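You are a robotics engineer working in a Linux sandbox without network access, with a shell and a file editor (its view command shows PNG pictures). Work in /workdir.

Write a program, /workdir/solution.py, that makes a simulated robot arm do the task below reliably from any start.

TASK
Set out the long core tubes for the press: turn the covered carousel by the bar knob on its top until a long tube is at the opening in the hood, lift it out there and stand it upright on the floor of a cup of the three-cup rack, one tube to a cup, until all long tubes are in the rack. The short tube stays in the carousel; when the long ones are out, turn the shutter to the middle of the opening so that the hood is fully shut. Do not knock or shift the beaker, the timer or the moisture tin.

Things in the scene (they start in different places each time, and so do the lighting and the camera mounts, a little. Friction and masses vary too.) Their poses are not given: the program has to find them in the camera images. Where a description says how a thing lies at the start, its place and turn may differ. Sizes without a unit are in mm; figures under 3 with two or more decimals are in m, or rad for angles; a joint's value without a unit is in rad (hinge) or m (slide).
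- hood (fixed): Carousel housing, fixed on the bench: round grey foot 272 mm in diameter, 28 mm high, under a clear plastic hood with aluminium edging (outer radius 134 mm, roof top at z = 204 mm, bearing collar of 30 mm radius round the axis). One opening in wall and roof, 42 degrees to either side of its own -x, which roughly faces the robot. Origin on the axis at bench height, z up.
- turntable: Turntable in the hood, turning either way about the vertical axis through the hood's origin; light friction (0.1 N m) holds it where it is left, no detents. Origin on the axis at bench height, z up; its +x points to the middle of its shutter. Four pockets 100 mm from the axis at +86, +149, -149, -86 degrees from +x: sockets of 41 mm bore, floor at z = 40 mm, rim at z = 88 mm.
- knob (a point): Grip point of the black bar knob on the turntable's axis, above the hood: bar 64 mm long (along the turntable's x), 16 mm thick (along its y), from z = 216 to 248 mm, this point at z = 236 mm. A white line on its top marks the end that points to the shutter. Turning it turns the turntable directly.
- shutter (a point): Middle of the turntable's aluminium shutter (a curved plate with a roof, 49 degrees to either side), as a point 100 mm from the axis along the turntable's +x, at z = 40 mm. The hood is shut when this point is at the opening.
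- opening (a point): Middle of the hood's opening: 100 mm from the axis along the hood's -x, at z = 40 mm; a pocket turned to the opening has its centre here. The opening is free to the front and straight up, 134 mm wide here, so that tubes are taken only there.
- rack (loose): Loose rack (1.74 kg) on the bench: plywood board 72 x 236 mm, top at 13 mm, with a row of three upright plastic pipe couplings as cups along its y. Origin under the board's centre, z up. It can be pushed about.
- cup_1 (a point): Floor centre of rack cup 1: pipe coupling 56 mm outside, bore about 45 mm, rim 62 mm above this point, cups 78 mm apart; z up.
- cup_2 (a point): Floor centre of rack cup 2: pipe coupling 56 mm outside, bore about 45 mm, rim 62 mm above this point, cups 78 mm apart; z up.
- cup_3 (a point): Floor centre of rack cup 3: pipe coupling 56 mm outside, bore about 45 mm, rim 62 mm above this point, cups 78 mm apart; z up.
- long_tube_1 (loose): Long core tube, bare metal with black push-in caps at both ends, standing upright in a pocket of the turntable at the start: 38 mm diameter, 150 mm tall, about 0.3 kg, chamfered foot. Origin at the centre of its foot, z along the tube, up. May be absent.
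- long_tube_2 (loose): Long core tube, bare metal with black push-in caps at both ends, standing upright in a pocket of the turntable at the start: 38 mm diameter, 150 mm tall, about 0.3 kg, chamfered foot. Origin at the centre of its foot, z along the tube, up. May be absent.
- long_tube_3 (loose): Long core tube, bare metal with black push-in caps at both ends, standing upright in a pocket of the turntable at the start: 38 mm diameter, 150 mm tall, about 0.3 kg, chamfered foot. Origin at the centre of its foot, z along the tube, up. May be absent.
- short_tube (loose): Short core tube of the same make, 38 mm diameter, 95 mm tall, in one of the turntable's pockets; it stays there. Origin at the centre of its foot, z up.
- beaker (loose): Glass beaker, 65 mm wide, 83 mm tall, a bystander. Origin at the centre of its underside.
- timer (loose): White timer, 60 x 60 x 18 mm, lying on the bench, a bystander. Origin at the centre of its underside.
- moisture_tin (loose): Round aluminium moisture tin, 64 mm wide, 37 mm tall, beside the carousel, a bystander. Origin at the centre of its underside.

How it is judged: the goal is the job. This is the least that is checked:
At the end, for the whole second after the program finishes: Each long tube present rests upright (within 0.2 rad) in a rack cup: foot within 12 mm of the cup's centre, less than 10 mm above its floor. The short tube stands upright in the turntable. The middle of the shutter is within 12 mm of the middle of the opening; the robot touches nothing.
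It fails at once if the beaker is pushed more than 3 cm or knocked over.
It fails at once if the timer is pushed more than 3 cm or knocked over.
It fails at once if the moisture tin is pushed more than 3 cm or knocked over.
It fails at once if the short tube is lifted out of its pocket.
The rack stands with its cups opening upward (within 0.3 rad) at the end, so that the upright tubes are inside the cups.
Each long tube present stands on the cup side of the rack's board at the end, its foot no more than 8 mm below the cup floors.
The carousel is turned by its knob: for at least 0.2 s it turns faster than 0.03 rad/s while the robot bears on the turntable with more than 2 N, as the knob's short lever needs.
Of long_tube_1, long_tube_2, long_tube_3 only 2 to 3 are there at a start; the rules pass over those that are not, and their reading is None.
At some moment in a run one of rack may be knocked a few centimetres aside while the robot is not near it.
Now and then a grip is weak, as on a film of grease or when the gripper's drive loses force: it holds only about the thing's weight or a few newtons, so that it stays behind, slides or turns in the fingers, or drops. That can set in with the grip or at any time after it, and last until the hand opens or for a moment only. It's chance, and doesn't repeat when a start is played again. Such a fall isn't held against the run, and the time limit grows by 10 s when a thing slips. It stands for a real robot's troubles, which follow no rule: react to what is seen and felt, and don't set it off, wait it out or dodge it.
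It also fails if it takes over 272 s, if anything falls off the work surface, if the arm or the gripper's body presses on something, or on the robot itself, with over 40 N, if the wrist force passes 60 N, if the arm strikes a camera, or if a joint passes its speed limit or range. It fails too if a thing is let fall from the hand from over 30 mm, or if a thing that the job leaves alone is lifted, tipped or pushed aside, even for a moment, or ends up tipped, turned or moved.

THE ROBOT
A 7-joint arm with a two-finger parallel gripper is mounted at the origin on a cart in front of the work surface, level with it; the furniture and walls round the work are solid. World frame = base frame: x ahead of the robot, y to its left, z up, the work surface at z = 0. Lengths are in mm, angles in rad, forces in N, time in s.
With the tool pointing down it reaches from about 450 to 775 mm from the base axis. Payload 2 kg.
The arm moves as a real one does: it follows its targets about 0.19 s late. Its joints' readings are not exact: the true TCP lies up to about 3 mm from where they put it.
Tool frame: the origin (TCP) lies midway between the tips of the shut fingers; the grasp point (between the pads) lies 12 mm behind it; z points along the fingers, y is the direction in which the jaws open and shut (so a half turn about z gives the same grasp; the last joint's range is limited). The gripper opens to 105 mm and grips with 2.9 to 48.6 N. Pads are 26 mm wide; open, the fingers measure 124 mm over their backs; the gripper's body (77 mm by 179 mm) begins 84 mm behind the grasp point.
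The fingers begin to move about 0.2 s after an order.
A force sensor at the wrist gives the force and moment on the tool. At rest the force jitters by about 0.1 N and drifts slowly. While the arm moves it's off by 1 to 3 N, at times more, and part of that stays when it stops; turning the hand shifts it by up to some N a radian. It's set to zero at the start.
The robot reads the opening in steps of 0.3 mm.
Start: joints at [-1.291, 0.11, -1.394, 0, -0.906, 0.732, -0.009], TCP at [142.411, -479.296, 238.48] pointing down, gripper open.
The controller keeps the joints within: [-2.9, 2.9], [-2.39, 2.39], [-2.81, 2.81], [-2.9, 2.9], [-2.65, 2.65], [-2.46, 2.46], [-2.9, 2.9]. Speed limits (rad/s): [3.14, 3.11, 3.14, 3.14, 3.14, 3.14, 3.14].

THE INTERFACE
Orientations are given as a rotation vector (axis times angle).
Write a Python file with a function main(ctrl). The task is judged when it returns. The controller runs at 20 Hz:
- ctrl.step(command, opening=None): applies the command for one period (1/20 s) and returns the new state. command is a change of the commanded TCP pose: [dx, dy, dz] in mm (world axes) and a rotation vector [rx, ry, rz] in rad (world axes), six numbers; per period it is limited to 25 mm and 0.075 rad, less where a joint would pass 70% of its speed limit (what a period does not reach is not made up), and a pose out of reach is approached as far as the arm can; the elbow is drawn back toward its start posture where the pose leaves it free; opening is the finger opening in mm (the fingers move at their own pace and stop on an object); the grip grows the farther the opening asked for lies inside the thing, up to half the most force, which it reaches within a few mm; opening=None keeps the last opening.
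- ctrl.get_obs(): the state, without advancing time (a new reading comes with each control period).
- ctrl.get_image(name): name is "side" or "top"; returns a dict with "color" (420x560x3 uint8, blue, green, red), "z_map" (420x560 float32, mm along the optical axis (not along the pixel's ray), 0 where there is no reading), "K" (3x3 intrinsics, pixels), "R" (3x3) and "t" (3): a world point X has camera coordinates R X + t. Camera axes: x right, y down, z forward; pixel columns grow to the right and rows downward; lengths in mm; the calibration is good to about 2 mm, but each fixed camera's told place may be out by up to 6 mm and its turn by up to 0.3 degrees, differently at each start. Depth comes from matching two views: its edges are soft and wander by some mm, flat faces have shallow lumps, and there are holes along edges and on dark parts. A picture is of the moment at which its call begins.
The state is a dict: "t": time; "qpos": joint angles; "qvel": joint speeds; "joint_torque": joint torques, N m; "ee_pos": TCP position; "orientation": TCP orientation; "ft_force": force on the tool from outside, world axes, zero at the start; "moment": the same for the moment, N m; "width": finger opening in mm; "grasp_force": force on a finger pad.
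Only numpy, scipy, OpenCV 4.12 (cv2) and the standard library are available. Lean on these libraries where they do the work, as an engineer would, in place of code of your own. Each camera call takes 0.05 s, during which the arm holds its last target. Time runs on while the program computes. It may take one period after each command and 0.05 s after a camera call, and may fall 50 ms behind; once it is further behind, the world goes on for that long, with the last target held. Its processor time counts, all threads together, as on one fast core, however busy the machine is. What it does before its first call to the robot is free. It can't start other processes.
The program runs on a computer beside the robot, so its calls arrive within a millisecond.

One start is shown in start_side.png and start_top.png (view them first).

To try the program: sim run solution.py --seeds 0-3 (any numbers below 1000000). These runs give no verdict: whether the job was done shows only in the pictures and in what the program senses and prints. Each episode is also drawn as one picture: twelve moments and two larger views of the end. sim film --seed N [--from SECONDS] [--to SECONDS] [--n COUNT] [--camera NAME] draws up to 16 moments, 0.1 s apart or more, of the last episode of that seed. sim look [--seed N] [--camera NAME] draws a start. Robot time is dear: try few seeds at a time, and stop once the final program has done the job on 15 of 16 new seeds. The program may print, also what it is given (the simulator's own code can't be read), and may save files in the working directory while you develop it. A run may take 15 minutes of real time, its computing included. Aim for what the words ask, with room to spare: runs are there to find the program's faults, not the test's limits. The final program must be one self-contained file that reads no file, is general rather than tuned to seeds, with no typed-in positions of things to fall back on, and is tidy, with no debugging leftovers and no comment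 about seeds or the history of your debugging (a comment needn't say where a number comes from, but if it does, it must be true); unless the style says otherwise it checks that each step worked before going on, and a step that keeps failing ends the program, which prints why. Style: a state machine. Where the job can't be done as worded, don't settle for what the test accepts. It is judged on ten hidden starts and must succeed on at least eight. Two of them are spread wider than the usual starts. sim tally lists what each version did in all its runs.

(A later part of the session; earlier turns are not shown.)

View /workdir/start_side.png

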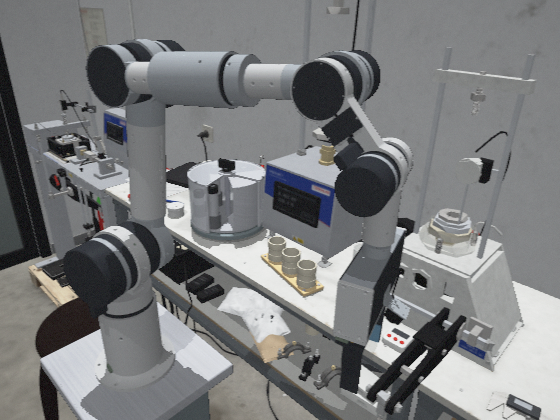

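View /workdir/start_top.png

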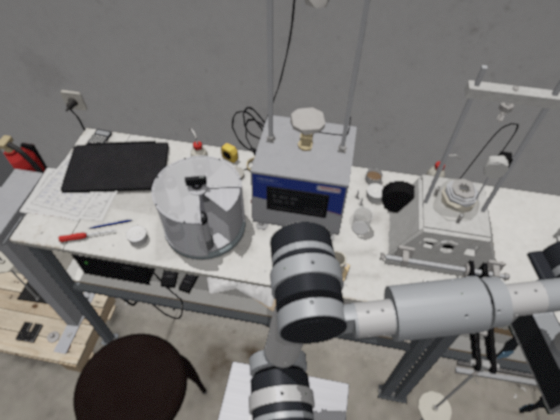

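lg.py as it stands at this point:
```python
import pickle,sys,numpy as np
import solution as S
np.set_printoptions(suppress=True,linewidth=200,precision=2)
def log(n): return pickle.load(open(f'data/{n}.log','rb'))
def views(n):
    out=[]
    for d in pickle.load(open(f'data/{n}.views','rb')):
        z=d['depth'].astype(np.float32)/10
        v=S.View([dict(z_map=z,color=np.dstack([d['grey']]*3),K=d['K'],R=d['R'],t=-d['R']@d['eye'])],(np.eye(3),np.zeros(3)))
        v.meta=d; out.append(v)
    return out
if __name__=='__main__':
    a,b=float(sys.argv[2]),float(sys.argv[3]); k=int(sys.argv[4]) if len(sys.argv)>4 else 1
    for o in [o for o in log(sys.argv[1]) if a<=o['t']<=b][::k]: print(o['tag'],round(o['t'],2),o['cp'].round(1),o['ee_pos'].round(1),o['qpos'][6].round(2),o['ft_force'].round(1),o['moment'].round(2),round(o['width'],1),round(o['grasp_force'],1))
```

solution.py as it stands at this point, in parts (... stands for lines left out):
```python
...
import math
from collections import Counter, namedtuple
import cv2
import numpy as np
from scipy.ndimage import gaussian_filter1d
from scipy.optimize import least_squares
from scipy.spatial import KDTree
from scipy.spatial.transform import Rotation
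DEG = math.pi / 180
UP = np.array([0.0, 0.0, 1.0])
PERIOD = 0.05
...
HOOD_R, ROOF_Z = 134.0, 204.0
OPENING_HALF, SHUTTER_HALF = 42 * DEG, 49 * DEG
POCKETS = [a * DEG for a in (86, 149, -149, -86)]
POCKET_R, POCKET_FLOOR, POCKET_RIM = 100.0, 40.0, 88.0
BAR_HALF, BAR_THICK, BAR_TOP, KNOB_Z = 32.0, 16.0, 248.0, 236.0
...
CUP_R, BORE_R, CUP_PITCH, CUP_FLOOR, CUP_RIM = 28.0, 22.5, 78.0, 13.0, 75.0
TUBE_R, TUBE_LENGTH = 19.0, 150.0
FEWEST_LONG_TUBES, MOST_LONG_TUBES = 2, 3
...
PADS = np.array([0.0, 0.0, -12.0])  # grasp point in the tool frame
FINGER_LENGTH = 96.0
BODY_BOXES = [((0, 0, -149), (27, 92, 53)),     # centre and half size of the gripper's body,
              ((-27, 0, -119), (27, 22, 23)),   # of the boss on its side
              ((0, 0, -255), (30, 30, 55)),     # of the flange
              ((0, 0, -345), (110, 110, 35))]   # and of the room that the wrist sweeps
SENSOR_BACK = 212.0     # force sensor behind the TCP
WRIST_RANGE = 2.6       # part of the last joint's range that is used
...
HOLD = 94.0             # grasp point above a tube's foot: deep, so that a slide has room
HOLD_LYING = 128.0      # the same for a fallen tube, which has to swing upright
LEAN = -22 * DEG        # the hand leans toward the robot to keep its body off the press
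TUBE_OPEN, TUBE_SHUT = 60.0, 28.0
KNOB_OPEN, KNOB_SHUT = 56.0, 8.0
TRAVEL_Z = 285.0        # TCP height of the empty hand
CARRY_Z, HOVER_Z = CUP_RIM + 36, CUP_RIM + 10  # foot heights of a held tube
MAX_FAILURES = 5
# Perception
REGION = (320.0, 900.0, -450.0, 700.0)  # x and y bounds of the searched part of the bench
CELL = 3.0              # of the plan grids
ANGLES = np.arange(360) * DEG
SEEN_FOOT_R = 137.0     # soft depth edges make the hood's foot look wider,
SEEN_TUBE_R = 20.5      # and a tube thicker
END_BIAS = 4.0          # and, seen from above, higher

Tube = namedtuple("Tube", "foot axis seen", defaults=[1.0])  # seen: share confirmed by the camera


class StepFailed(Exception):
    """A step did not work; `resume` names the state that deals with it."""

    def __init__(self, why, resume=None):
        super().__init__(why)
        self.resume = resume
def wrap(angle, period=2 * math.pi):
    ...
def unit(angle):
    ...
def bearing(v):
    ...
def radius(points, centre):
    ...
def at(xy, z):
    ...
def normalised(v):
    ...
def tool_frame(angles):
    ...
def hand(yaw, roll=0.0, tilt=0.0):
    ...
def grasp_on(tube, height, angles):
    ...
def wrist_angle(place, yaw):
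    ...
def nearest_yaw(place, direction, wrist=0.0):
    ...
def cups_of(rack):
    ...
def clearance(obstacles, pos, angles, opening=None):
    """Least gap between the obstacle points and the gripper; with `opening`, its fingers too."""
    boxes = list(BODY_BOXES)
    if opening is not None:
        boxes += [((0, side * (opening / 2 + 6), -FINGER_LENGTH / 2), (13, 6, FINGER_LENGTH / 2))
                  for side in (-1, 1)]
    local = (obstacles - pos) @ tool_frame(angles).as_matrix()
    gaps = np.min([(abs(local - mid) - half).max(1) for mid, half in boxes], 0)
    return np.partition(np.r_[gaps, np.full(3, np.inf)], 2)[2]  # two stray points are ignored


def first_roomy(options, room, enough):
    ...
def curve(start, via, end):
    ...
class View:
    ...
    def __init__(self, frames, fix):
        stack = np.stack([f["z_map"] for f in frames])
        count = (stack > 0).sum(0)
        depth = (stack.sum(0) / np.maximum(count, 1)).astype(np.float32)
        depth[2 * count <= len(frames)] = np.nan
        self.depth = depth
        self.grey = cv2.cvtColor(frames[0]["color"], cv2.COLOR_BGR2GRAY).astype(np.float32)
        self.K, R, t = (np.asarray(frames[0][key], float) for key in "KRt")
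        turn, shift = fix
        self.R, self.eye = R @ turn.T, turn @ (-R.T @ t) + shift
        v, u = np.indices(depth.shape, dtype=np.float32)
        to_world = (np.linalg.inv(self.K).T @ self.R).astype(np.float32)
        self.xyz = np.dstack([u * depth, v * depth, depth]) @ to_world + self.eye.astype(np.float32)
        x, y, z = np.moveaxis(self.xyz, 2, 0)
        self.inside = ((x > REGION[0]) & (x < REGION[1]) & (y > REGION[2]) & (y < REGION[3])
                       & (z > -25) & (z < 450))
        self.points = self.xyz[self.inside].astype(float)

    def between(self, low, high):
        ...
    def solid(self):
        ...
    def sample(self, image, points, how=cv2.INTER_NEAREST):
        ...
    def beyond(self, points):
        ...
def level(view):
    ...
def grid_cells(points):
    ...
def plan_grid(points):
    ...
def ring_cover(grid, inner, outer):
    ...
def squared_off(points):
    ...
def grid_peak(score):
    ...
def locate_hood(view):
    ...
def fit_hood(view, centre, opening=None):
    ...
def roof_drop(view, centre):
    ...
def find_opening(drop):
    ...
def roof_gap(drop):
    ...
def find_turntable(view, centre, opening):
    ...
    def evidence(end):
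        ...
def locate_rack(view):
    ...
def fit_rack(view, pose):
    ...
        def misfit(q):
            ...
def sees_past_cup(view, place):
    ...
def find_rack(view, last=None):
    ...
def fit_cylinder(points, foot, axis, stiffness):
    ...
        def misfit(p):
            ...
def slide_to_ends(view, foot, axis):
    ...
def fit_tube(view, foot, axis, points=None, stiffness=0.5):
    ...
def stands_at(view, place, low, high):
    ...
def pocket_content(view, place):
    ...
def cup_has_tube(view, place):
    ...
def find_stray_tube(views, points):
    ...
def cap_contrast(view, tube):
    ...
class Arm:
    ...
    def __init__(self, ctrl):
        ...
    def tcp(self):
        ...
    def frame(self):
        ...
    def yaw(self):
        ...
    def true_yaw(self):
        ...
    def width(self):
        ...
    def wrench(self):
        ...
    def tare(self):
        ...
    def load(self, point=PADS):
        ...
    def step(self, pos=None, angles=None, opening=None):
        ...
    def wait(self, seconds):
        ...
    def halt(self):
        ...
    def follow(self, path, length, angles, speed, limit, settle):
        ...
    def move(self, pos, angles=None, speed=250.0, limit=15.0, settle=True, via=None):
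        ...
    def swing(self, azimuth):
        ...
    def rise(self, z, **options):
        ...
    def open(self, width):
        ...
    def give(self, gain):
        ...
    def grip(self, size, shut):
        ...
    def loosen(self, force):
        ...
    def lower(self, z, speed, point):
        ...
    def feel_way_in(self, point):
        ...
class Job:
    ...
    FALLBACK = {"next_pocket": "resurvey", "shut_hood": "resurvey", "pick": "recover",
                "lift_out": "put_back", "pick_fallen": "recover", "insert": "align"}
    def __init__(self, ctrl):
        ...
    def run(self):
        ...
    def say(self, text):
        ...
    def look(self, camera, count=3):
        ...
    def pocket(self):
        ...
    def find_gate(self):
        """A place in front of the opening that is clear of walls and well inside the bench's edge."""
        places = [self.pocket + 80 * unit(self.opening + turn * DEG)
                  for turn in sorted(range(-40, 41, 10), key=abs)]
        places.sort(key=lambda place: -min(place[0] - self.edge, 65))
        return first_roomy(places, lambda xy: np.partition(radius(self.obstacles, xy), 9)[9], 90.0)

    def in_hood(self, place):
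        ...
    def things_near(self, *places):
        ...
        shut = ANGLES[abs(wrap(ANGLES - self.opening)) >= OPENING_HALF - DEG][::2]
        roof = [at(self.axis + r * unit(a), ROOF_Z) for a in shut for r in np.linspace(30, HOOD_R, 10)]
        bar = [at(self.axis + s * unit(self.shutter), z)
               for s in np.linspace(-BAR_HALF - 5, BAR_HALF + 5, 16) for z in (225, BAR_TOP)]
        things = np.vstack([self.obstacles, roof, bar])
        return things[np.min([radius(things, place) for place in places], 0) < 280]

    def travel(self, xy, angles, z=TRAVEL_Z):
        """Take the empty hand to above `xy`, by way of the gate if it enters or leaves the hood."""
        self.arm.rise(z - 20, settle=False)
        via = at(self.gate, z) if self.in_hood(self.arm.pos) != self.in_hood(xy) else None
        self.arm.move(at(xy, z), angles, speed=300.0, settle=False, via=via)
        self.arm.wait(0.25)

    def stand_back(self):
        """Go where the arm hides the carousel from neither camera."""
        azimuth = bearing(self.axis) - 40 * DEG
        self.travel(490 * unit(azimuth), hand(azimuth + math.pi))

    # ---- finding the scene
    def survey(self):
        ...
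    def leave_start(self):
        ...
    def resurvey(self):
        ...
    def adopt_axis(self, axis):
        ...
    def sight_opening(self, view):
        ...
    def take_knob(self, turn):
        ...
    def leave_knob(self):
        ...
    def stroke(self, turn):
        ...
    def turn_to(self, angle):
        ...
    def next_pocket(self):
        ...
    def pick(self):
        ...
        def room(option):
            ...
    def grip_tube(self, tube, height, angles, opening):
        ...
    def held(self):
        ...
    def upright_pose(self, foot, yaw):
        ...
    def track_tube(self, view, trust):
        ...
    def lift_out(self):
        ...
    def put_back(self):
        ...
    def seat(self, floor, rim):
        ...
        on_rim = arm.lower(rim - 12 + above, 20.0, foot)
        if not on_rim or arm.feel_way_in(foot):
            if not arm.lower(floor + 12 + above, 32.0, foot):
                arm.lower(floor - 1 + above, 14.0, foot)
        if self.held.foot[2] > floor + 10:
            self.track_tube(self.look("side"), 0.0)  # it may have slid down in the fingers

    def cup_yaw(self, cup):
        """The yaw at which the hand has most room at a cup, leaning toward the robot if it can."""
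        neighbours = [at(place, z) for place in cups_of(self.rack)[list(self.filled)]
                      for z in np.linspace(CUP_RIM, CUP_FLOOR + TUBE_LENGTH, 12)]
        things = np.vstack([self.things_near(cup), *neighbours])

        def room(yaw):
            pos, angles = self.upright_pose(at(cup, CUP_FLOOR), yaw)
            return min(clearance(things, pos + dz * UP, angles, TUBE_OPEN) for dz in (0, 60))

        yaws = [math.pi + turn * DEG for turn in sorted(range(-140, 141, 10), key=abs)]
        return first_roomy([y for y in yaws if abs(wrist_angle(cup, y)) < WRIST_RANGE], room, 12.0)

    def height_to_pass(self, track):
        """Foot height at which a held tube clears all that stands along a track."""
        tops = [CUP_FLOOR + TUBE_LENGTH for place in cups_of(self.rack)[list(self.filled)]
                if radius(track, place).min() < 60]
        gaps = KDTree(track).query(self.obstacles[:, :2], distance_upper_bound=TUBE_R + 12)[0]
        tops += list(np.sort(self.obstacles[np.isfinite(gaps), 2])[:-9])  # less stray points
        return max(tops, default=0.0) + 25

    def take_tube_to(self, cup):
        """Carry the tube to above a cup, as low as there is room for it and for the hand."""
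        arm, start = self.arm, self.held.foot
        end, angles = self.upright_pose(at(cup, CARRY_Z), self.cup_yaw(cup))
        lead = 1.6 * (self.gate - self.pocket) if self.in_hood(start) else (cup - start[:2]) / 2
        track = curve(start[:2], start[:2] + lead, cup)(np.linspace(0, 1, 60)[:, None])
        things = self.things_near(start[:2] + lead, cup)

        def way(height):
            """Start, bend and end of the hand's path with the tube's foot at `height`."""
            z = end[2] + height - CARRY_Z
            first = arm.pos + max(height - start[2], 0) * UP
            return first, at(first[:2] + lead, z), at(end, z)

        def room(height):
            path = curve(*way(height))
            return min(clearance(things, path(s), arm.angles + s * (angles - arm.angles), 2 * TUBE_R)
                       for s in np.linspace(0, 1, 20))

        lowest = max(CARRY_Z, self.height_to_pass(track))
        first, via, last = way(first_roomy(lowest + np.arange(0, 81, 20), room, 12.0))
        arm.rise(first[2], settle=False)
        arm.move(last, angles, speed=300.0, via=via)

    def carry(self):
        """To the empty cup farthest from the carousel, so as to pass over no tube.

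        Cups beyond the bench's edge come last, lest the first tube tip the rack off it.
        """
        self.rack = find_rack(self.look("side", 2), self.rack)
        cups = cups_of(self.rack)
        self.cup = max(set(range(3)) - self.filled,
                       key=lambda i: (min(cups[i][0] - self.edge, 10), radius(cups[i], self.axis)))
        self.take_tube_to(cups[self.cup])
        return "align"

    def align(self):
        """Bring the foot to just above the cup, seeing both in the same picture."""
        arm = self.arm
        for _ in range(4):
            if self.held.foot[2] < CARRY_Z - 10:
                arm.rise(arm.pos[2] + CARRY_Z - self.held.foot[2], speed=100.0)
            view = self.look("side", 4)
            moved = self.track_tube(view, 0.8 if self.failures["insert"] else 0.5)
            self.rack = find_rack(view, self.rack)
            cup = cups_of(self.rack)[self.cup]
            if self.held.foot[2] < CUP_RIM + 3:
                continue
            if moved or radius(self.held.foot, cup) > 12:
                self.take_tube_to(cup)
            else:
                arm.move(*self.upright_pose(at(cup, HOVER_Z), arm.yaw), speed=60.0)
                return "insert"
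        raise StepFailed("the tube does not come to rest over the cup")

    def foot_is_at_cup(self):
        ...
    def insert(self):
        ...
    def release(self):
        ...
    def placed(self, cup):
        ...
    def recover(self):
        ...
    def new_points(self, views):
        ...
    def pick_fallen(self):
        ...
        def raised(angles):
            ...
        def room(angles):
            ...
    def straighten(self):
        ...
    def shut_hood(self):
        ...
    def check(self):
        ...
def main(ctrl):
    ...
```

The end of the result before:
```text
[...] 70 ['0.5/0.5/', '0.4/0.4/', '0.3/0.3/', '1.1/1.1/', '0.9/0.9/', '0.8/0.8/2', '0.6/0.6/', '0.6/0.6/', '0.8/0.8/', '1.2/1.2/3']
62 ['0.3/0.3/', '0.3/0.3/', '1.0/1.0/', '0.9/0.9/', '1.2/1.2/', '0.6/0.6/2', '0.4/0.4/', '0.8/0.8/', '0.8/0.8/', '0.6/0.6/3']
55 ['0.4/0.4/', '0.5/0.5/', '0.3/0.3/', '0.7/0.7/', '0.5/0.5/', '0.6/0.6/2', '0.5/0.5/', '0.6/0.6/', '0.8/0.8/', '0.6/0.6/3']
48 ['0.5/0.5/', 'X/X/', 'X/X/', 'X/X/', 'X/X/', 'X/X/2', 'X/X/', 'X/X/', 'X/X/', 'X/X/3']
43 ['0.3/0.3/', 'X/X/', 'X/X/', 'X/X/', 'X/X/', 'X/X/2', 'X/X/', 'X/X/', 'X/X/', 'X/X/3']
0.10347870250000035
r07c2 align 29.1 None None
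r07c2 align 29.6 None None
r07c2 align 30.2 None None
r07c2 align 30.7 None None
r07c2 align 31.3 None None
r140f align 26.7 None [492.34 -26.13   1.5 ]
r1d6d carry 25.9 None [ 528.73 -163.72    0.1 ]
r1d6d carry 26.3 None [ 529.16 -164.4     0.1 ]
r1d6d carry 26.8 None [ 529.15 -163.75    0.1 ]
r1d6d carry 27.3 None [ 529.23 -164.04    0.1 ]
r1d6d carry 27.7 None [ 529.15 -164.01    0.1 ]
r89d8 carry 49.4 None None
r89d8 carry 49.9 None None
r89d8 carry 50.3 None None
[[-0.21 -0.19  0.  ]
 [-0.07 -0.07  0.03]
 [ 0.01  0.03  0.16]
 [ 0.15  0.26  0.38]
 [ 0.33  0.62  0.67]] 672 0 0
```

```bash
cd /workdir && cat > roomy.py <<'E'

_fr = first_roomy
def first_roomy(options, room, enough):
    o = _fr(options, room, enough)
    n = sys._getframe(1).f_code.co_name
    if n in ('cup_yaw','take_tube_to'): print('   ', n, round(o/DEG if n=='cup_yaw' else o), round(room(o),1), sys._getframe(1).f_locals['cup'].round())
    return o
_fw = Arm.feel_way_in
def _f(self,p):
    r=_fw(self,p); print('    spiral',r); return r
Arm.feel_way_in=_f
E
cat solution.py hook.py roomy.py > dev.py; sim run dev.py --seeds 201,412,494,435
```

```text
seed 201: ran (93.49 s, 1.54 s of it while the program computed)
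  peaks (forces smoothed over 0.04 s; joint_speed as a share of its limit): {'wrist_N': 13.68, 'joint_speed': 0.44}
  printed:
    LOG data/r2444
    [   0.7 s] carousel at [590. 396.], opening at -116 deg, shutter 37 deg from it
    [  13.5 s] pocket at 86 deg: short
    [  16.3 s] pocket at 149 deg: long
        cup_yaw 180 22.3 [ 451. -171.]
        take_tube_to 111 16.5 [ 451. -171.]
    [  37.5 s] a tube stands in cup 1
    [  48.2 s] pocket at 211 deg: long
        cup_yaw 180 12.9 [ 573. -145.]
        take_tube_to 211 44.1 [ 573. -145.]
    [  73.7 s] a tube stands in cup 2
    [  84.4 s] pocket at 274 deg: empty
    [  92.1 s] done: 2 long tubes are in the rack and the hood is shut
    WEAK 56.8 57.2
seed 412: stopped at 28.41 s: the arm or the gripper's body pressed on something with over 40 N (gripper body/arm wrist3 on press_unit_c15) (28.41 s, 0.79 s of it while the program computed)
  peaks (forces smoothed over 0.04 s; joint_speed as a share of its limit): {'wrist_N': 46.99, 'joint_speed': 0.55}
  printed:
    LOG data/r7035
    [   0.7 s] carousel at [577. 392.], opening at -122 deg, shutter -17 deg from it
    [  13.3 s] pocket at -86 deg: long
        cup_yaw 300 -1.2 [ 698. -124.]
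        take_tube_to 300 12.1 [ 698. -124.]
seed 494: ran (118.37 s, 1.93 s of it while the program computed)
  peaks (forces smoothed over 0.04 s; joint_speed as a share of its limit): {'wrist_N': 15.42, 'joint_speed': 0.46}
  printed:
    LOG data/r4187
    [   0.7 s] carousel at [584. 409.], opening at -115 deg, shutter 29 deg from it
    [  14.0 s] pocket at 86 deg: long
        cup_yaw 180 47.9 [ 431. -138.]
        take_tube_to 111 15.4 [ 431. -138.]
    [  36.4 s] a tube stands in cup 1
    [  47.1 s] pocket at 149 deg: short
    [  49.8 s] pocket at 211 deg: long
        cup_yaw 180 31.4 [457. -65.]
        take_tube_to 111 15.0 [457. -65.]
    [  70.8 s] a tube stands in cup 2
    [  81.0 s] pocket at 274 deg: long
        cup_yaw 180 32.0 [482.   9.]
        take_tube_to 111 15.3 [482.   9.]
    [ 102.2 s] a tube stands in cup 3
    [ 117.0 s] done: 3 long tubes are in the rack and the hood is shut
seed 435: ran (124.37 s, 2.17 s of it while the program computed)
  peaks (forces smoothed over 0.04 s; joint_speed as a share of its limit): {'wrist_N': 24.72, 'joint_speed': 0.47}
  printed:
    LOG data/rd969
    [   0.7 s] carousel at [573. 386.], opening at -116 deg, shutter 43 deg from it
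    [  13.1 s] pocket at 86 deg: long
        cup_yaw 190 12.4 [ 590. -157.]
        take_tube_to 298 65.6 [ 590. -157.]
    [  40.9 s] a tube stands in cup 1
    [  42.4 s] next_pocket: the tool met something on its way
    [  53.5 s] pocket at 149 deg: long
        cup_yaw 180 32.8 [ 527. -111.]
        take_tube_to 111 27.5 [ 527. -111.]
    [  74.3 s] a tube stands in cup 2
    [  84.7 s] pocket at 211 deg: long
        cup_yaw 180 41.0 [465. -64.]
        take_tube_to 111 27.5 [465. -64.]
    [ 105.7 s] a tube stands in cup 3
    [ 122.9 s] done: 3 long tubes are in the rack and the hood is shut
seed 201 drawn, picture: /workdir/pics/film_61_201.png
seed 412 drawn, picture: /workdir/pics/film_61_412.png
seed 435 drawn, picture: /workdir/pics/film_61_435.png
seed 494 drawn, picture: /workdir/pics/film_61_494.png
4 run
```

View /workdir/pics/film_61_412.png

View /workdir/pics/film_61_435.png

```bash
cd /workdir && python3 lg.py rd969 39.8 43 2; echo; python3 lg.py r7035 25 28.5 3;  sim film --seed 435 --from 40.5 --to 43 --n 8 --camera top
```

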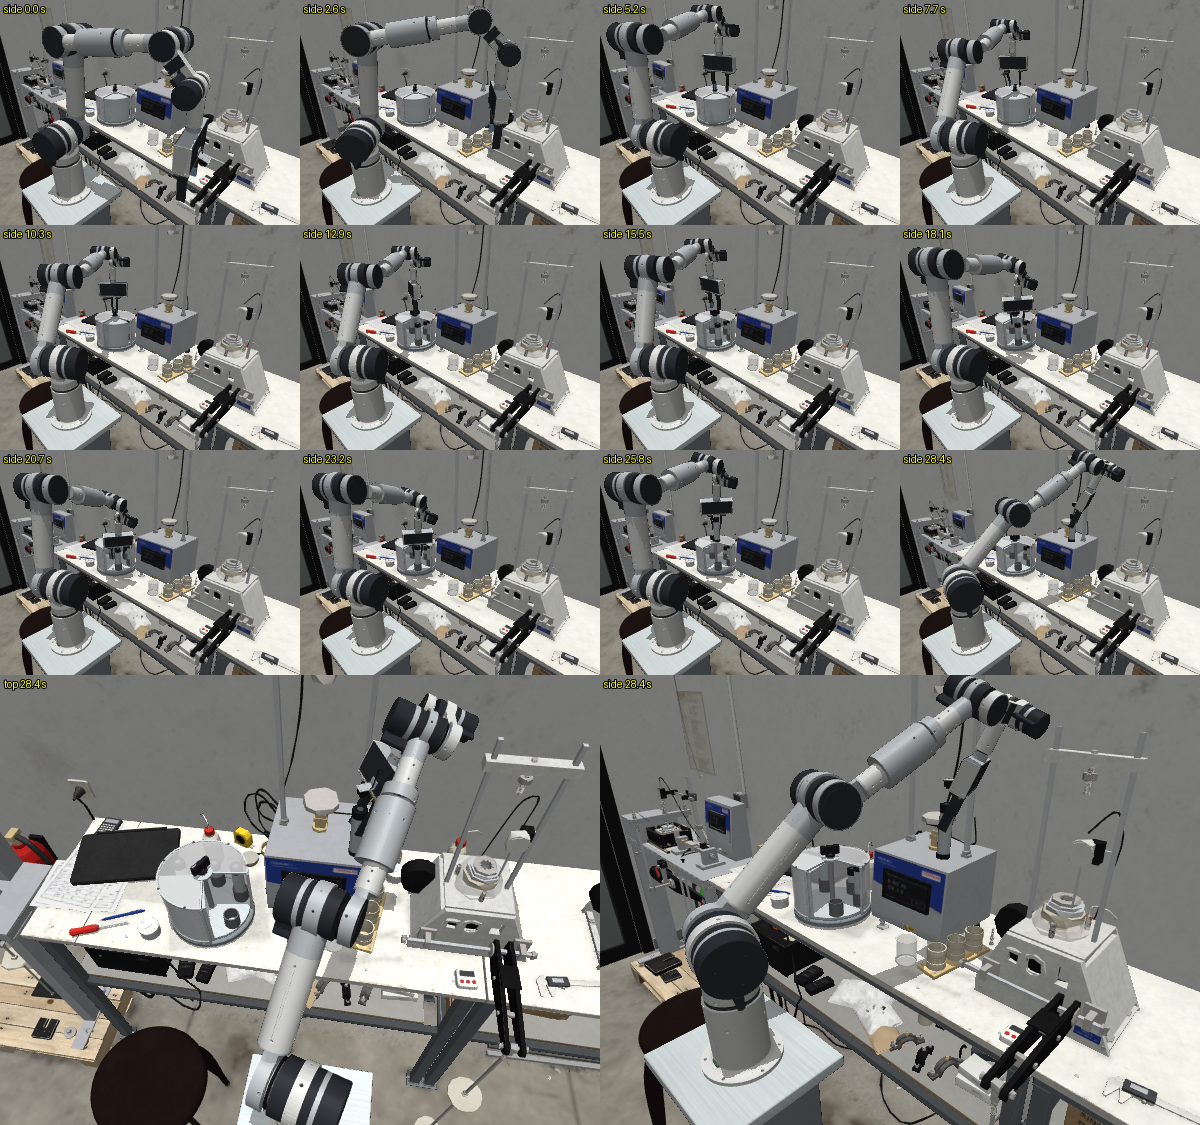

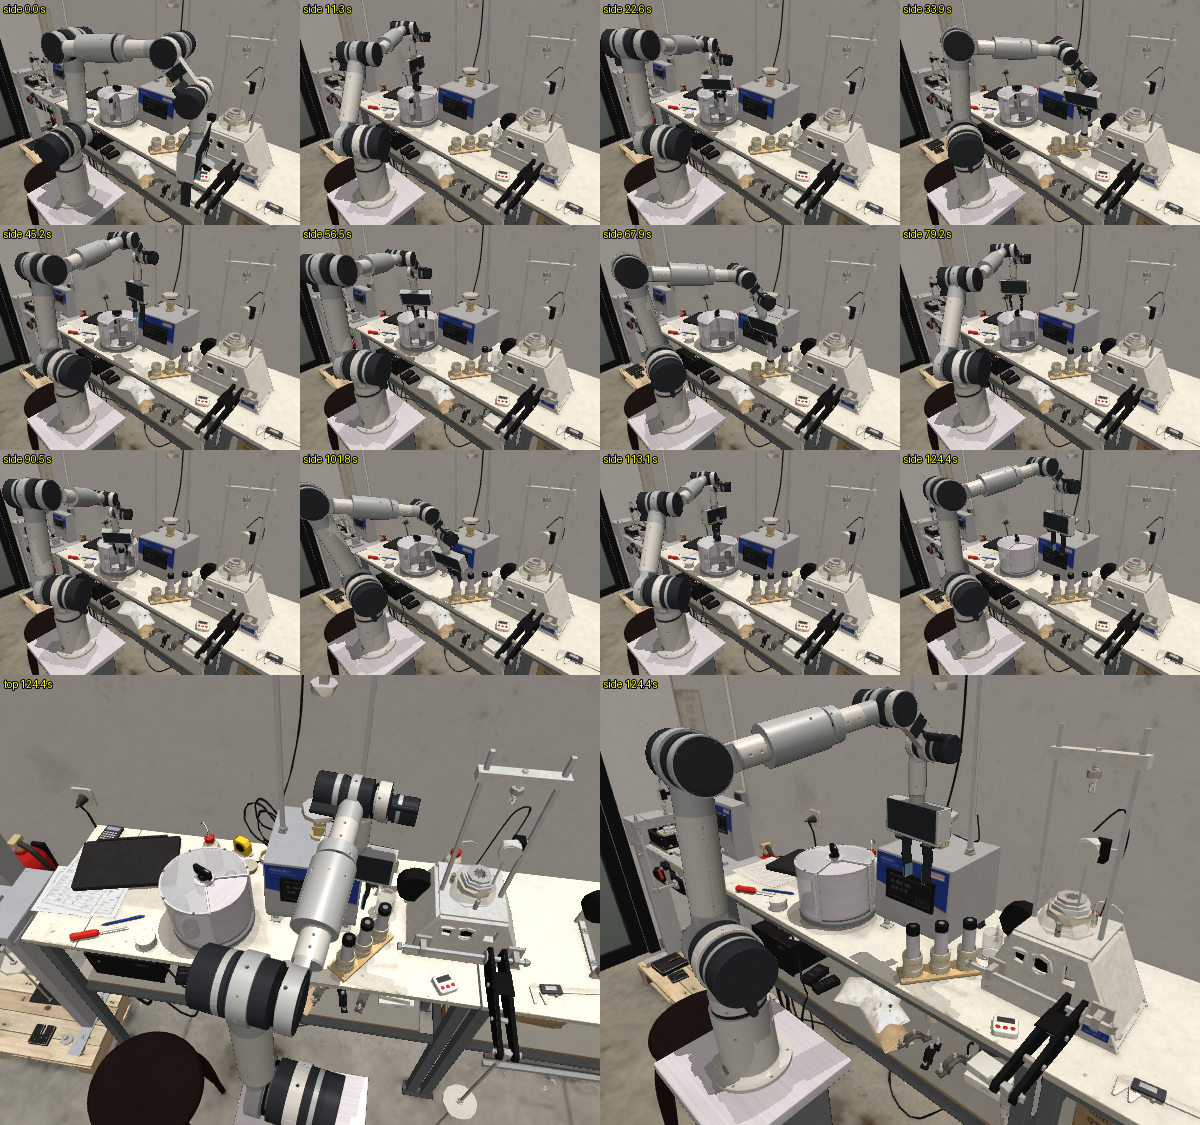

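```text
release 39.81 [ 593.5 -156.7  172.8] [ 593.9 -156.9  139.6] -0.67 [-1.8  0.5 -1.2] [-0.09  0.26 -0.03] 60.0 0.0
release 39.91 [ 593.5 -156.7  190.7] [ 594.4 -157.3  158.2] -0.66 [-2.8  0.9  1.3] [-0.07  0.25 -0.02] 60.0 0.0
release 40.01 [ 593.5 -156.7  205.2] [ 594.5 -157.6  176.7] -0.65 [-2.   1.5  0.9] [-0.08  0.26 -0.04] 60.0 0.0
release 40.11 [ 593.5 -156.7  214.7] [ 594.5 -157.8  193.3] -0.64 [-0.1 -0.2 -0.2] [-0.05  0.24 -0.04] 60.0 0.0
release 40.21 [ 593.5 -156.7  218. ] [ 594.4 -157.9  206.1] -0.63 [-1.5  0.5  0.3] [-0.06  0.25 -0.03] 60.0 0.0
release 40.31 [ 593.5 -156.7  218. ] [ 594.3 -157.9  213.9] -0.63 [-1.2  0.2  0.9] [-0.08  0.23 -0.03] 60.0 0.0
release 40.41 [ 593.5 -156.7  218. ] [ 593.8 -157.7  216.7] -0.63 [-1.   0.5  0. ] [-0.07  0.26 -0.03] 60.0 0.0
release 40.51 [ 593.5 -156.7  218. ] [ 593.3 -157.5  217.4] -0.63 [-0.8  0.2 -0.1] [-0.06  0.26 -0.04] 60.0 0.0
next_pocket 40.97 [ 593.5 -156.7  218. ] [ 593.4 -157.6  218.5] -0.63 [-0.6  0.7 -0.2] [-0.07  0.25 -0.04] 60.0 0.0
next_pocket 41.07 [ 593.5 -156.7  221.1] [ 593.4 -157.6  218.6] -0.63 [-0.9  0.7 -0.5] [-0.06  0.26 -0.04] 60.0 0.0
next_pocket 41.17 [ 593.5 -156.7  229.7] [ 593.1 -157.4  219.7] -0.63 [-1.1  0.1 -1.1] [-0.08  0.25 -0.02] 57.5 0.0
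next_pocket 41.27 [ 593.5 -156.7  241.5] [ 592.9 -157.4  224.5] -0.62 [-1.4 -0.2 -0.8] [-0.06  0.26 -0.03] 56.2 0.0
next_pocket 41.37 [ 593.5 -156.7  253.2] [ 593.2 -157.5  233.6] -0.62 [ 0.1 -0.2 -0.8] [-0.07  0.26 -0.03] 56.2 0.0
next_pocket 41.47 [ 593.5 -156.7  261.9] [ 593.7 -157.7  244.9] -0.61 [-2.9 -0.2 -0.4] [-0.07  0.25 -0.03] 55.9 0.0
next_pocket 41.57 [ 593.5 -156.7  265. ] [ 594.1 -157.7  255.2] -0.61 [-1.6  0.3  1.9] [-0.07  0.24 -0.03] 55.9 0.0
next_pocket 41.67 [ 593.  -154.7  265.1] [ 594.3 -157.3  261.9] -0.6 [-1.1  1.2 -0.1] [-0.06  0.25 -0.03] 55.9 0.0
next_pocket 41.77 [ 591.4 -148.5  265.4] [ 593.7 -156.2  264.3] -0.6 [-1.   0.4 -0.5] [-0.09  0.25 -0.05] 55.9 0.0
next_pocket 41.87 [ 588.8 -138.2  266. ] [ 593.  -153.   266.1] -0.59 [-0.8 -0.1 -0.6] [-0.08  0.27 -0.03] 55.9 0.0
next_pocket 41.97 [ 585.3 -124.2  266.7] [ 592.3 -146.3  269.4] -0.56 [-0.2 -0.3  0.2] [-0.09  0.22 -0.05] 55.9 0.0
next_pocket 42.07 [ 581.  -106.7  267.6] [ 588.5 -134.9  269.6] -0.53 [-0.1  1.  -0.8] [-0.07  0.25 -0.03] 55.9 0.0
next_pocket 42.17 [576.2 -86.1 268.6] [ 584.6 -120.3  270.1] -0.48 [ 1.5  0.4 -0.9] [-0.08  0.24 -0.04] 55.9 0.0
next_pocket 42.27 [577.  -88.9 269.8] [ 582.1 -111.1  271.7] -0.41 [-0.5  2.7  1.3] [0.15 0.22 0.03] 55.9 0.0
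next_pocket 42.37 [ 583.8 -117.4  270.9] [579.3 -90.9 273. ] -0.38 [-1.5  2.7  0.5] [0.19 0.18 0.05] 55.9 0.0
wait 42.47 [ 583.8 -117.4  270.9] [579.1 -96.7 272.5] -0.38 [-1.2  0.2  0.8] [ 0.    0.24 -0.03] 55.9 0.0
wait 42.57 [ 583.8 -117.4  270.9] [ 580.6 -108.4  271.8] -0.39 [-3.6  6.5  6. ] [1.65 0.18 0.62] 56.2 3.5
wait 42.67 [ 583.8 -117.4  270.9] [ 580.9 -112.8  271.7] -0.4 [-5.2  8.4  7.4] [1.75 0.48 0.69] 56.2 3.8
resurvey 42.77 [ 580.9 -115.5  271.4] [ 581.1 -114.8  271.8] -0.4 [-3.8  6.   5.3] [1.33 0.38 0.54] 56.2 2.9
resurvey 42.87 [ 572.5 -110.1  272.6] [ 580.9 -115.   272.1] -0.39 [-0.9  2.5  1.1] [0.28 0.25 0.1 ] 56.2 0.5
resurvey 42.97 [ 559.6 -101.8  274.4] [ 577.4 -116.8  272.8] -0.37 [ 0.4 -0.  -0.5] [-0.11  0.18 -0.05] 55.9 0.0

carry 25.04 [525.3 306.9 196.5] [525.2 306.3 186.1] -0.72 [ 0.1  1.1 -3.6] [-0.46  0.29 -0.04] 37.5 24.3
carry 25.19 [525.3 306.9 220.3] [525.  306.  195.4] -0.72 [-0.1  1.7 -4. ] [-0.46  0.29 -0.05] 37.5 24.3
carry 25.34 [525.3 306.9 252.9] [525.5 306.2 217. ] -0.71 [ 0.3  1.  -4.3] [-0.45  0.28 -0.03] 37.5 24.3
carry 25.49 [525.3 306.9 289.8] [525.9 306.4 247.4] -0.69 [-1.   1.3 -1.4] [-0.45  0.27 -0.04] 37.5 24.3
carry 25.64 [525.3 306.9 325.9] [526.2 306.5 282.8] -0.67 [ 0.9  1.3 -3.7] [-0.43  0.27 -0.03] 37.5 24.3
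carry 25.79 [525.3 306.9 356. ] [526.3 306.7 318.7] -0.65 [-0.4  0.7 -4.1] [-0.41  0.28 -0.04] 37.5 24.3
carry 25.94 [525.3 306.9 376. ] [526.  306.6 352.2] -0.64 [-1.2  0.6 -3. ] [-0.42  0.28 -0.03] 37.5 24.3
carry 26.09 [525.3 306.9 383. ] [525.6 306.6 376.7] -0.63 [-0.1  2.7 -2.1] [-0.41  0.26 -0.04] 37.5 24.3
carry 26.24 [524.4 305.4 383. ] [525.3 306.5 384.3] -0.62 [ 0.   1.  -2.3] [-0.4   0.26 -0.04] 37.5 24.3
carry 26.39 [521.9 300.7 383. ] [523.5 305.8 383.2] -0.63 [ 0.2  1.8 -2.7] [-0.35  0.32 -0.  ] 37.5 24.3
carry 26.54 [518.4 292.6 383. ] [522.5 302.1 382.5] -0.66 [ 0.4  1.7 -3. ] [-0.39  0.28 -0.03] 37.5 24.3
carry 26.69 [514.8 280.7 382.9] [521.  294.6 383.6] -0.71 [ 0.2  1.  -2.6] [-0.41  0.24 -0.05] 37.5 24.3
carry 26.84 [512.3 264.6 382.9] [517.6 283.3 383.7] -0.78 [-0.4 -0.6 -1.4] [-0.41  0.23 -0.03] 37.5 24.3
carry 26.99 [512.1 244.  382.9] [515.  268.1 383.6] -0.88 [ 2.1  0.5 -2.2] [-0.43  0.2  -0.03] 37.5 24.3
carry 27.14 [515.1 218.6 382.9] [512.3 247.9 382.7] -0.99 [-0.1  1.2 -3.7] [-0.47  0.21 -0.03] 37.5 24.3
carry 27.29 [522.3 188.5 382.9] [514.  223.7 383.5] -1.12 [ 0.9  0.3 -3.7] [-0.45  0.15 -0.02] 37.5 24.3
carry 27.44 [533.9 154.3 382.9] [520.4 195.1 383.6] -1.25 [ 0.3  3.  -3.7] [-0.46  0.13 -0.03] 37.5 24.3
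carry 27.59 [549.9 116.7 382.9] [531.2 162.2 383.8] -1.4 [-0.1  2.4 -3.6] [-0.47  0.07 -0.03] 37.5 24.3
carry 27.74 [569.7  77.  382.9] [545.7 125.9 383.9] -1.54 [-0.3 -0.5 -2.1] [-0.48  0.   -0.03] 37.5 24.3
carry 27.89 [592.2  36.5 382.9] [562.6  87.2 383.9] -1.67 [-3.   2.9 -3.7] [-0.48 -0.03 -0.04] 37.5 24.3
carry 28.04 [616.   -2.8 382.9] [585.   48.1 384.7] -1.79 [-0.3  0.5 -2.6] [-0.49 -0.1  -0.03] 37.5 24.3
carry 28.19 [639.4 -39.1 382.9] [609.    9.7 385.6] -1.89 [-3.6  1.8 -3.1] [-0.5  -0.13 -0.04] 37.5 24.3
carry 28.34 [643.5 -45.6 384. ] [621.8 -27.2 387.7] -1.97 [-29.9   2.5   1.3] [-0.13  3.47  1.45] 37.5 24.3
picture: /workdir/pics/part_8_435.png
```

```bash
cd /workdir && python3 - <<'E'
s=open('solution.py').read()
s=s.replace("& (z > -25) & (z < 450))","& (z > -25) & (z < 600))")
a=s.index("    def travel("); b=s.index("    def stand_back(")
s=s[:a]+'''    def mouth(self, place):
        """`place`, drawn back in front of the tall things between it and the carousel."""
        x, y, z = self.obstacles.T
        between = x[((y - place[1]) * (y - self.pocket[1]) < 0) & (z > CUP_FLOOR + TUBE_LENGTH)]
        if self.in_hood(place) or len(between) < 10:
            return place
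        front = max(np.partition(between, 9)[9] - 80, self.edge + EDGE_MARGIN)
        return np.array([min(place[0], front), *place[1:]])

    def route(self, start, end, bend=None):
        """A way out of a recess, across (bending toward `bend`) and into a recess."""
        out, into = self.mouth(start), self.mouth(end)
        return Route(start, out, (out + into) / 2 if bend is None else at(bend, end[2]), into, end)

    def go(self, route, angles):
        """Follow a route; the hand turns on the way across."""
        arm = self.arm
        arm.rise(route.start[2], settle=False)
        if radius(route.start, route.out) > 1:
            arm.move(route.out, speed=150.0, settle=False)
        arm.move(route.into, angles, speed=300.0, via=route.bend, settle=False)
        arm.move(route.end, speed=100.0, limit=10.0)

    def travel(self, xy, angles, z=TRAVEL_Z):
        """Take the empty hand to above `xy`, by way of the gate if it enters or leaves the hood."""
        start = at(self.arm.pos, max(self.arm.pos[2], z - 20))
        bend = self.gate if self.in_hood(start) != self.in_hood(xy) else None
        self.go(self.route(start, at(xy, z), bend), angles)

'''+s[b:]
s=s.replace("places.sort(key=lambda place: -min(place[0] - self.edge, 65))","places.sort(key=lambda place: -min(place[0] - self.edge, EDGE_MARGIN))")
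s=s.replace("MAX_FAILURES = 5","EDGE_MARGIN = 65.0      # ways keep this far inside the bench's edge\nMAX_FAILURES = 5")
s=s.replace('''confirmed by the camera
''','''confirmed by the camera
Route = namedtuple("Route", "start out bend into end")
''')
s=s.replace('''    def cup_yaw(self, cup):
        """The yaw at which the hand has most room at a cup, leaning toward the robot if it can."""''','''    def room_at_cup(self, cup):
        """The hand's room at a cup and the yaw that gives it, leaning toward the robot if it can."""''')
s=s.replace('''        return first_roomy([y for y in yaws if abs(wrist_angle(cup, y)) < WRIST_RANGE], room, 12.0)
''','''        yaw = first_roomy([y for y in yaws if abs(wrist_angle(cup, y)) < WRIST_RANGE], room, 12.0)
        return room(yaw), yaw
''')
a=s.index("    def take_tube_to("); b=s.index("    def align(")
s=s[:a]+'''    def take_tube_to(self, cup):
        """Carry the tube to above a cup, as low as there is room for it and for the hand."""
        arm, foot = self.arm, self.held.foot
        end, angles = self.upright_pose(at(cup, CARRY_Z), self.room_at_cup(cup)[1])
        bend = arm.pos[:2] + 1.6 * (self.gate - self.pocket) if self.in_hood(foot) else None
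        things = self.things_near(foot, self.gate, cup)

        def route_at(height):
            start = arm.pos + max(height - foot[2], 0) * UP
            return self.route(start, end + (height - CARRY_Z) * UP, bend)

        def poses(route, count):
            across = curve(route.out, route.bend, route.into)
            return ([(across(s), arm.angles + s * (angles - arm.angles))
                     for s in np.linspace(0, 1, 3 * count)]
                    + [(pos, arm.angles) for pos in np.linspace(route.start, route.out, count)]
                    + [(pos, angles) for pos in np.linspace(route.into, route.end, count)])

        def room(route):
            return min(clearance(things, *pose, 2 * TUBE_R) for pose in poses(route, 6))

        track = np.array([pos[:2] for pos, _ in poses(route_at(CARRY_Z), 20)])
        lowest = max(CARRY_Z, self.height_to_pass(track))
        self.go(first_roomy([route_at(lowest + more) for more in (0, 20, 40, 60)], room, 12.0), angles)

    def carry(self):
        """To the empty cup farthest from the carousel, so as to pass over no tube.

        Cramped cups are left till later, and so are those beyond the bench's edge, lest the
        first tube tip the rack off it.
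        """
        self.rack = find_rack(self.look("side", 2), self.rack)
        cups = cups_of(self.rack)
        self.cup = max(set(range(3)) - self.filled,
                       key=lambda i: (min(cups[i][0] - self.edge, 10),
                                      min(self.room_at_cup(cups[i])[0], 8), radius(cups[i], self.axis)))
        self.take_tube_to(cups[self.cup])
        return "align"

'''+s[b:]
open('solution.py','w').write(s)
E
cat > plan.py <<'E'
from lg import *
from solution import *
import solution as S, time, sys, cv2
def mk(n):
    vs=views(n); L=log(n)
    class C:
        def get_obs(s): return L[0]
    j=Job(C()); it=iter(vs[:2]); j.look=lambda c,k=3: next(it); j.say=lambda t:None
    j.fix={}; j.survey(); return j,vs,L
for n in sys.argv[1:]:
    j,vs,L=mk(n)
    o=[o for o in L if o['tag']=='lift_out'][-1]; j.arm.obs=o; j.arm.pos=o['cp']; j.arm.angles=o['ca']
    ax=j.arm.frame.inv().apply(UP)*[1,0,1]; j.grasp=Tube(PADS-HOLD*normalised(ax),normalised(ax))
    j.shutter=j.opening+86*DEG
    v=[v for v in vs if v.meta['tag']=='carry'][0]; j.look=lambda c,k=3: v
    print(n,len(j.obstacles),j.obstacles[:,2].max())
    res=[]
    j.go=lambda r,a: res.append((r,a))
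    fr=S.first_roomy; rooms=[]
    def f(o,r,e):
        x=fr(o,r,e); rooms.append(r(x)); return x
    S.first_roomy=f
    for k in range(3):
        t=time.process_time(); j.carry(); r,a=res[-1]
        print('  cup',cups_of(j.rack)[j.cup].round(),'yaw',round(a[0]/DEG),'room cup/path',np.round(rooms[-2:],1),'into',r.into.round(),'t',round(time.process_time()-t,2)); j.filled.add(j.cup)
    S.first_roomy=fr
    p=j.obstacles[np.argsort(j.obstacles[:,2])]; im=np.zeros((600,1150,3),np.uint8)
    col=cv2.applyColorMap((p[:,2]/600*255).clip(0,255).astype(np.uint8)[:,None],cv2.COLORMAP_JET)[:,0]
    for q,c in zip(p,col): cv2.circle(im,(int(700-q[1]),int(900-q[0])),1,tuple(int(x) for x in c),-1)
    for c in cups_of(j.rack): cv2.circle(im,(int(700-c[1]),int(900-c[0])),28,(255,255,255),1)
    cv2.imwrite(f'/tmp/{n}.png',im)
E
python3 plan.py r7035 rd969 r2444 r4187 r6fc3 r07c2
```

View /tmp/r7035.png

```text
r7035 28681 599.9717407226562
  cup [ 544. -102.] yaw 180 room cup/path [21.6 19. ] into [ 505. -102.  194.] t 1.91
  cup [ 698. -124.] yaw 300 room cup/path [ -2.6 -17.3] into [ 505. -120.  331.] t 3.04
  cup [ 621. -113.] yaw 220 room cup/path [-2.6 21.3] into [ 505. -110.  339.] t 2.84
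rd969 27280 599.9970092773438
  cup [ 527. -111.] yaw 180 room cup/path [29.4 19.3] into [ 498. -111.  194.] t 1.68
  cup [465. -64.] yaw 180 room cup/path [40.5 19.3] into [469. -64. 194.] t 1.27
  cup [ 590. -157.] yaw 190 room cup/path [ 7.5 18.5] into [ 498. -156.  291.] t 2.27
r2444 27971 599.998046875
  cup [ 451. -171.] yaw 180 room cup/path [29.8 21. ] into [ 456. -171.  194.] t 1.87
  cup [ 529. -164.] yaw 190 room cup/path [11.5 37.2] into [ 507. -163.  271.] t 2.39
  cup [ 606. -156.] yaw 190 room cup/path [ 3.2 15.5] into [ 507. -155.  291.] t 2.69
r4187 28624 599.9794921875
  cup [ 431. -138.] yaw 180 room cup/path [50.2 17.7] into [ 435. -138.  194.] t 0.93
  cup [456. -65.] yaw 180 room cup/path [31.7 17.6] into [461. -65. 194.] t 0.85
  cup [482.   9.] yaw 180 room cup/path [31.7 17.8] into [486.   9. 194.] t 0.76
r6fc3 27573 599.986328125
  cup [ 505. -101.] yaw 180 room cup/path [46.6 14.2] into [ 504. -101.  214.] t 1.27
  cup [512. -23.] yaw 180 room cup/path [35.7 13.9] into [504. -23. 214.] t 0.84
  cup [519.  54.] yaw 180 room cup/path [35.7 14.1] into [504.  54. 214.] t 0.82
r07c2 27843 599.9990844726562
  cup [ 484. -163.] yaw 160 room cup/path [12.9 25.9] into [ 488. -164.  194.] t 1.11
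  cup [469. -86.] yaw 180 room cup/path [34.6 24.8] into [474. -86. 194.] t 0.75
  cup [455. -10.] yaw 180 room cup/path [34.6 25.1] into [459. -10. 194.] t 0.58
```

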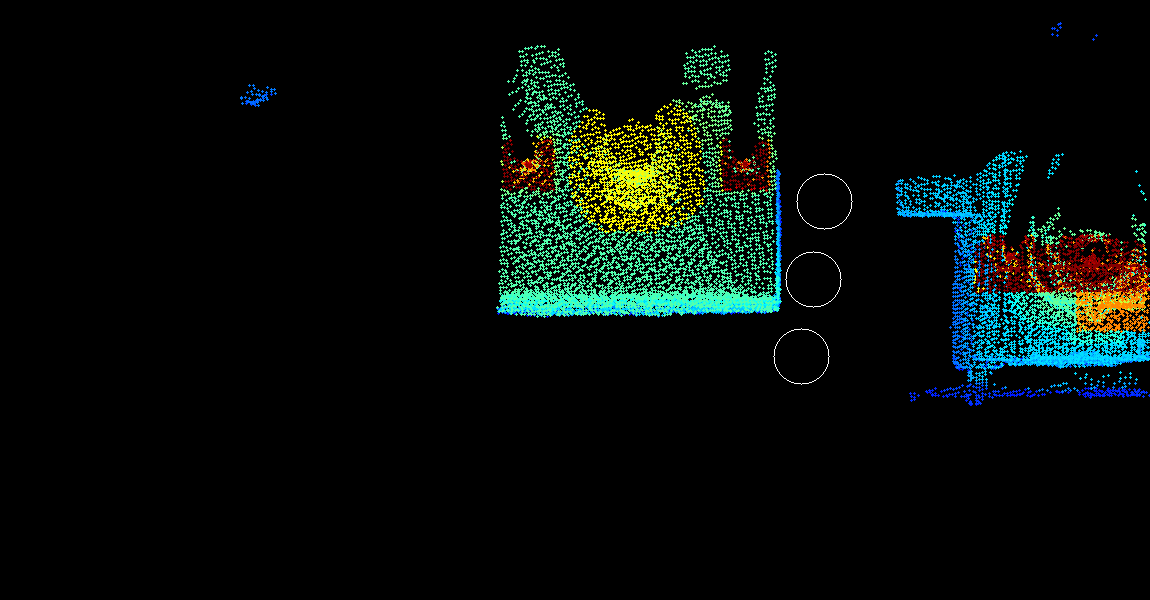

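```bash
cd /workdir && python3 - <<'E'
s=open('solution.py').read()
s=s.replace('''    local = (obstacles - pos) @ tool_frame(angles).as_matrix()
''','''    local = (obstacles - pos) @ tool_frame(angles).as_matrix()
    local = local[(abs(local[:, 0]) < 140) & (abs(local[:, 1]) < 140)]
''')
open('solution.py','w').write(s)
E
cat > plan2.py <<'E'
import sys; sys.argv=sys.argv[:1]
from plan import *
for n,idx in (('r7035',(1,2)),('r2444',(1,2)),('rd969',(0,))):
    j,vs,L=mk(n)
    o=[o for o in L if o['tag']=='lift_out'][-1]; j.arm.obs=o
    ax=j.arm.frame.inv().apply(UP)*[1,0,1]; j.grasp=Tube(PADS-HOLD*normalised(ax),normalised(ax))
    j.rack=find_rack([v for v in vs if v.meta['tag']=='carry'][0])
    boxes=list(BODY_BOXES)+[((0, side * (60 / 2 + 6), -FINGER_LENGTH / 2), (13, 6, FINGER_LENGTH / 2)) for side in (-1, 1)]
    for i in idx:
        cup=cups_of(j.rack)[i]; print(n,cup); th=j.things_near(cup)
        for yaw in range(180,321,20):
            pos,a=j.upright_pose(at(cup,13),yaw*DEG); out=[]
            for m,h in boxes:
                best=(99,None)
                for dz in (0,60):
                    l=(th-pos-dz*UP)@tool_frame(a).as_matrix(); g=(abs(l-m)-h).max(1); k=np.argsort(g)[2]
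                    if g[k]<best[0]: best=(round(g[k]),th[k].round().astype(int).tolist())
                out.append(best if best[0]<14 else '-')
            print('  ',yaw,out)
E
python3 plan2.py; python3 plan.py r7035 r4187
```

```text
r7035 [ 620.98 -113.01]
   180 [(-18, [588, -61, 272]), (11, [599, -80, 186]), '-', '-', '-', (-6, [599, -77, 180])]
   200 [(-4, [594, -75, 200]), (7, [637, -79, 204]), '-', '-', '-', (-6, [612, -78, 179])]
   220 [(9, [591, -71, 193]), (5, [620, -79, 211]), '-', (11, [612, -278, 372]), '-', (-3, [602, -78, 176])]
   240 [(8, [687, -198, 189]), (6, [615, -80, 204]), '-', (-26, [610, -299, 396]), '-', (2, [591, -77, 103])]
   260 [(7, [697, -197, 190]), (10, [598, -79, 204]), '-', (-35, [625, -295, 394]), '-', (12, [603, -78, 156])]
   280 ['-', (11, [637, -79, 204]), '-', (-34, [653, -290, 393]), (9, [657, -79, 98]), '-']
   300 [(6, [706, -73, 273]), (7, [634, -78, 202]), '-', (-35, [663, -304, 391]), (2, [646, -78, 163]), '-']
   320 [(-10, [690, -68, 271]), (5, [619, -78, 202]), '-', (-14, [718, -69, 459]), (-3, [640, -80, 116]), '-']
r7035 [ 543.77 -101.99]
   180 ['-', '-', '-', '-', '-', '-']
   200 ['-', '-', '-', '-', '-', '-']
   220 ['-', '-', '-', '-', '-', '-']
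   240 ['-', '-', '-', '-', '-', '-']
   260 ['-', '-', '-', (-14, [608, -291, 390]), '-', '-']
   280 [(11, [638, -79, 193]), '-', '-', (-32, [619, -289, 388]), (8, [590, -77, 114]), '-']
   300 [(-8, [623, -78, 204]), '-', '-', (-32, [613, -290, 387]), (11, [591, -77, 170]), '-']
   320 [(-25, [620, -79, 211]), '-', '-', (-30, [644, -290, 387]), (7, [591, -77, 170]), '-']
r2444 [ 528.73 -163.72]
   180 ['-', '-', '-', '-', (11, [504, -206, 105]), '-']
   200 [(5, [518, -271, 175]), '-', '-', '-', '-', '-']
   220 [(-2, [548, -265, 188]), '-', '-', '-', '-', '-']
   240 [(1, [573, -262, 187]), '-', '-', '-', '-', '-']
   260 ['-', '-', '-', (-24, [579, -370, 436]), '-', '-']
   280 ['-', '-', '-', (-35, [617, -306, 403]), '-', '-']
   300 ['-', '-', (-2, [618, -269, 371]), (-35, [649, -309, 392]), '-', (10, [504, -206, 105])]
   320 [(3, [527, -272, 194]), '-', (-2, [610, -269, 371]), (-35, [645, -292, 397]), '-', (6, [504, -206, 105])]
r2444 [ 606.37 -156.18]
   180 [(-3, [594, -74, 202]), '-', '-', '-', '-', '-']
   200 [(1, [579, -263, 187]), '-', '-', '-', '-', '-']
   220 [(-1, [620, -259, 176]), '-', '-', (-1, [613, -291, 397]), '-', '-']
   240 [(4, [664, -249, 193]), '-', '-', (-26, [613, -313, 403]), '-', '-']
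   260 [(-3, [689, -201, 194]), '-', (-3, [612, -275, 378]), (-35, [652, -319, 405]), '-', '-']
   280 [(-8, [698, -194, 188]), '-', (-11, [618, -269, 371]), (-35, [640, -306, 404]), '-', '-']
   300 [(6, [555, -264, 187]), '-', (-5, [645, -271, 375]), (-35, [631, -321, 403]), '-', '-']
   320 [(0, [595, -267, 193]), '-', '-', (-27, [650, -302, 409]), '-', '-']
rd969 [ 589.92 -157.17]
   180 [(2, [585, -65, 195]), '-', '-', '-', '-', '-']
   200 [(3, [565, -268, 184]), '-', '-', '-', '-', '-']
   220 [(0, [605, -263, 175]), '-', '-', (3, [608, -290, 396]), '-', '-']
   240 [(8, [641, -265, 183]), '-', '-', (-21, [606, -304, 403]), '-', '-']
   260 [(6, [681, -207, 185]), '-', (4, [602, -281, 382]), (-35, [615, -318, 404]), '-', '-']
   280 [(-4, [683, -199, 186]), '-', (-11, [607, -271, 370]), (-35, [608, -309, 405]), '-', '-']
   300 [(8, [533, -259, 165]), '-', (-7, [637, -271, 371]), (-35, [615, -321, 404]), '-', '-']
   320 [(2, [572, -266, 180]), '-', '-', (-34, [644, -301, 410]), '-', '-']
r7035 28681 599.9717407226562
  cup [ 544. -102.] yaw 180 room cup/path [21.6 19. ] into [ 505. -102.  194.] t 0.65
  cup [ 698. -124.] yaw 300 room cup/path [ -2.6 -17.3] into [ 505. -120.  331.] t 1.12
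  cup [ 621. -113.] yaw 220 room cup/path [-2.6 21.3] into [ 505. -110.  339.] t 1.0
r4187 28624 599.9794921875
  cup [ 431. -138.] yaw 180 room cup/path [50.2 17.7] into [ 435. -138.  194.] t 0.24
  cup [456. -65.] yaw 180 room cup/path [31.7 17.6] into [461. -65. 194.] t 0.27
  cup [482.   9.] yaw 180 room cup/path [31.7 17.8] into [486.   9. 194.] t 0.36
```

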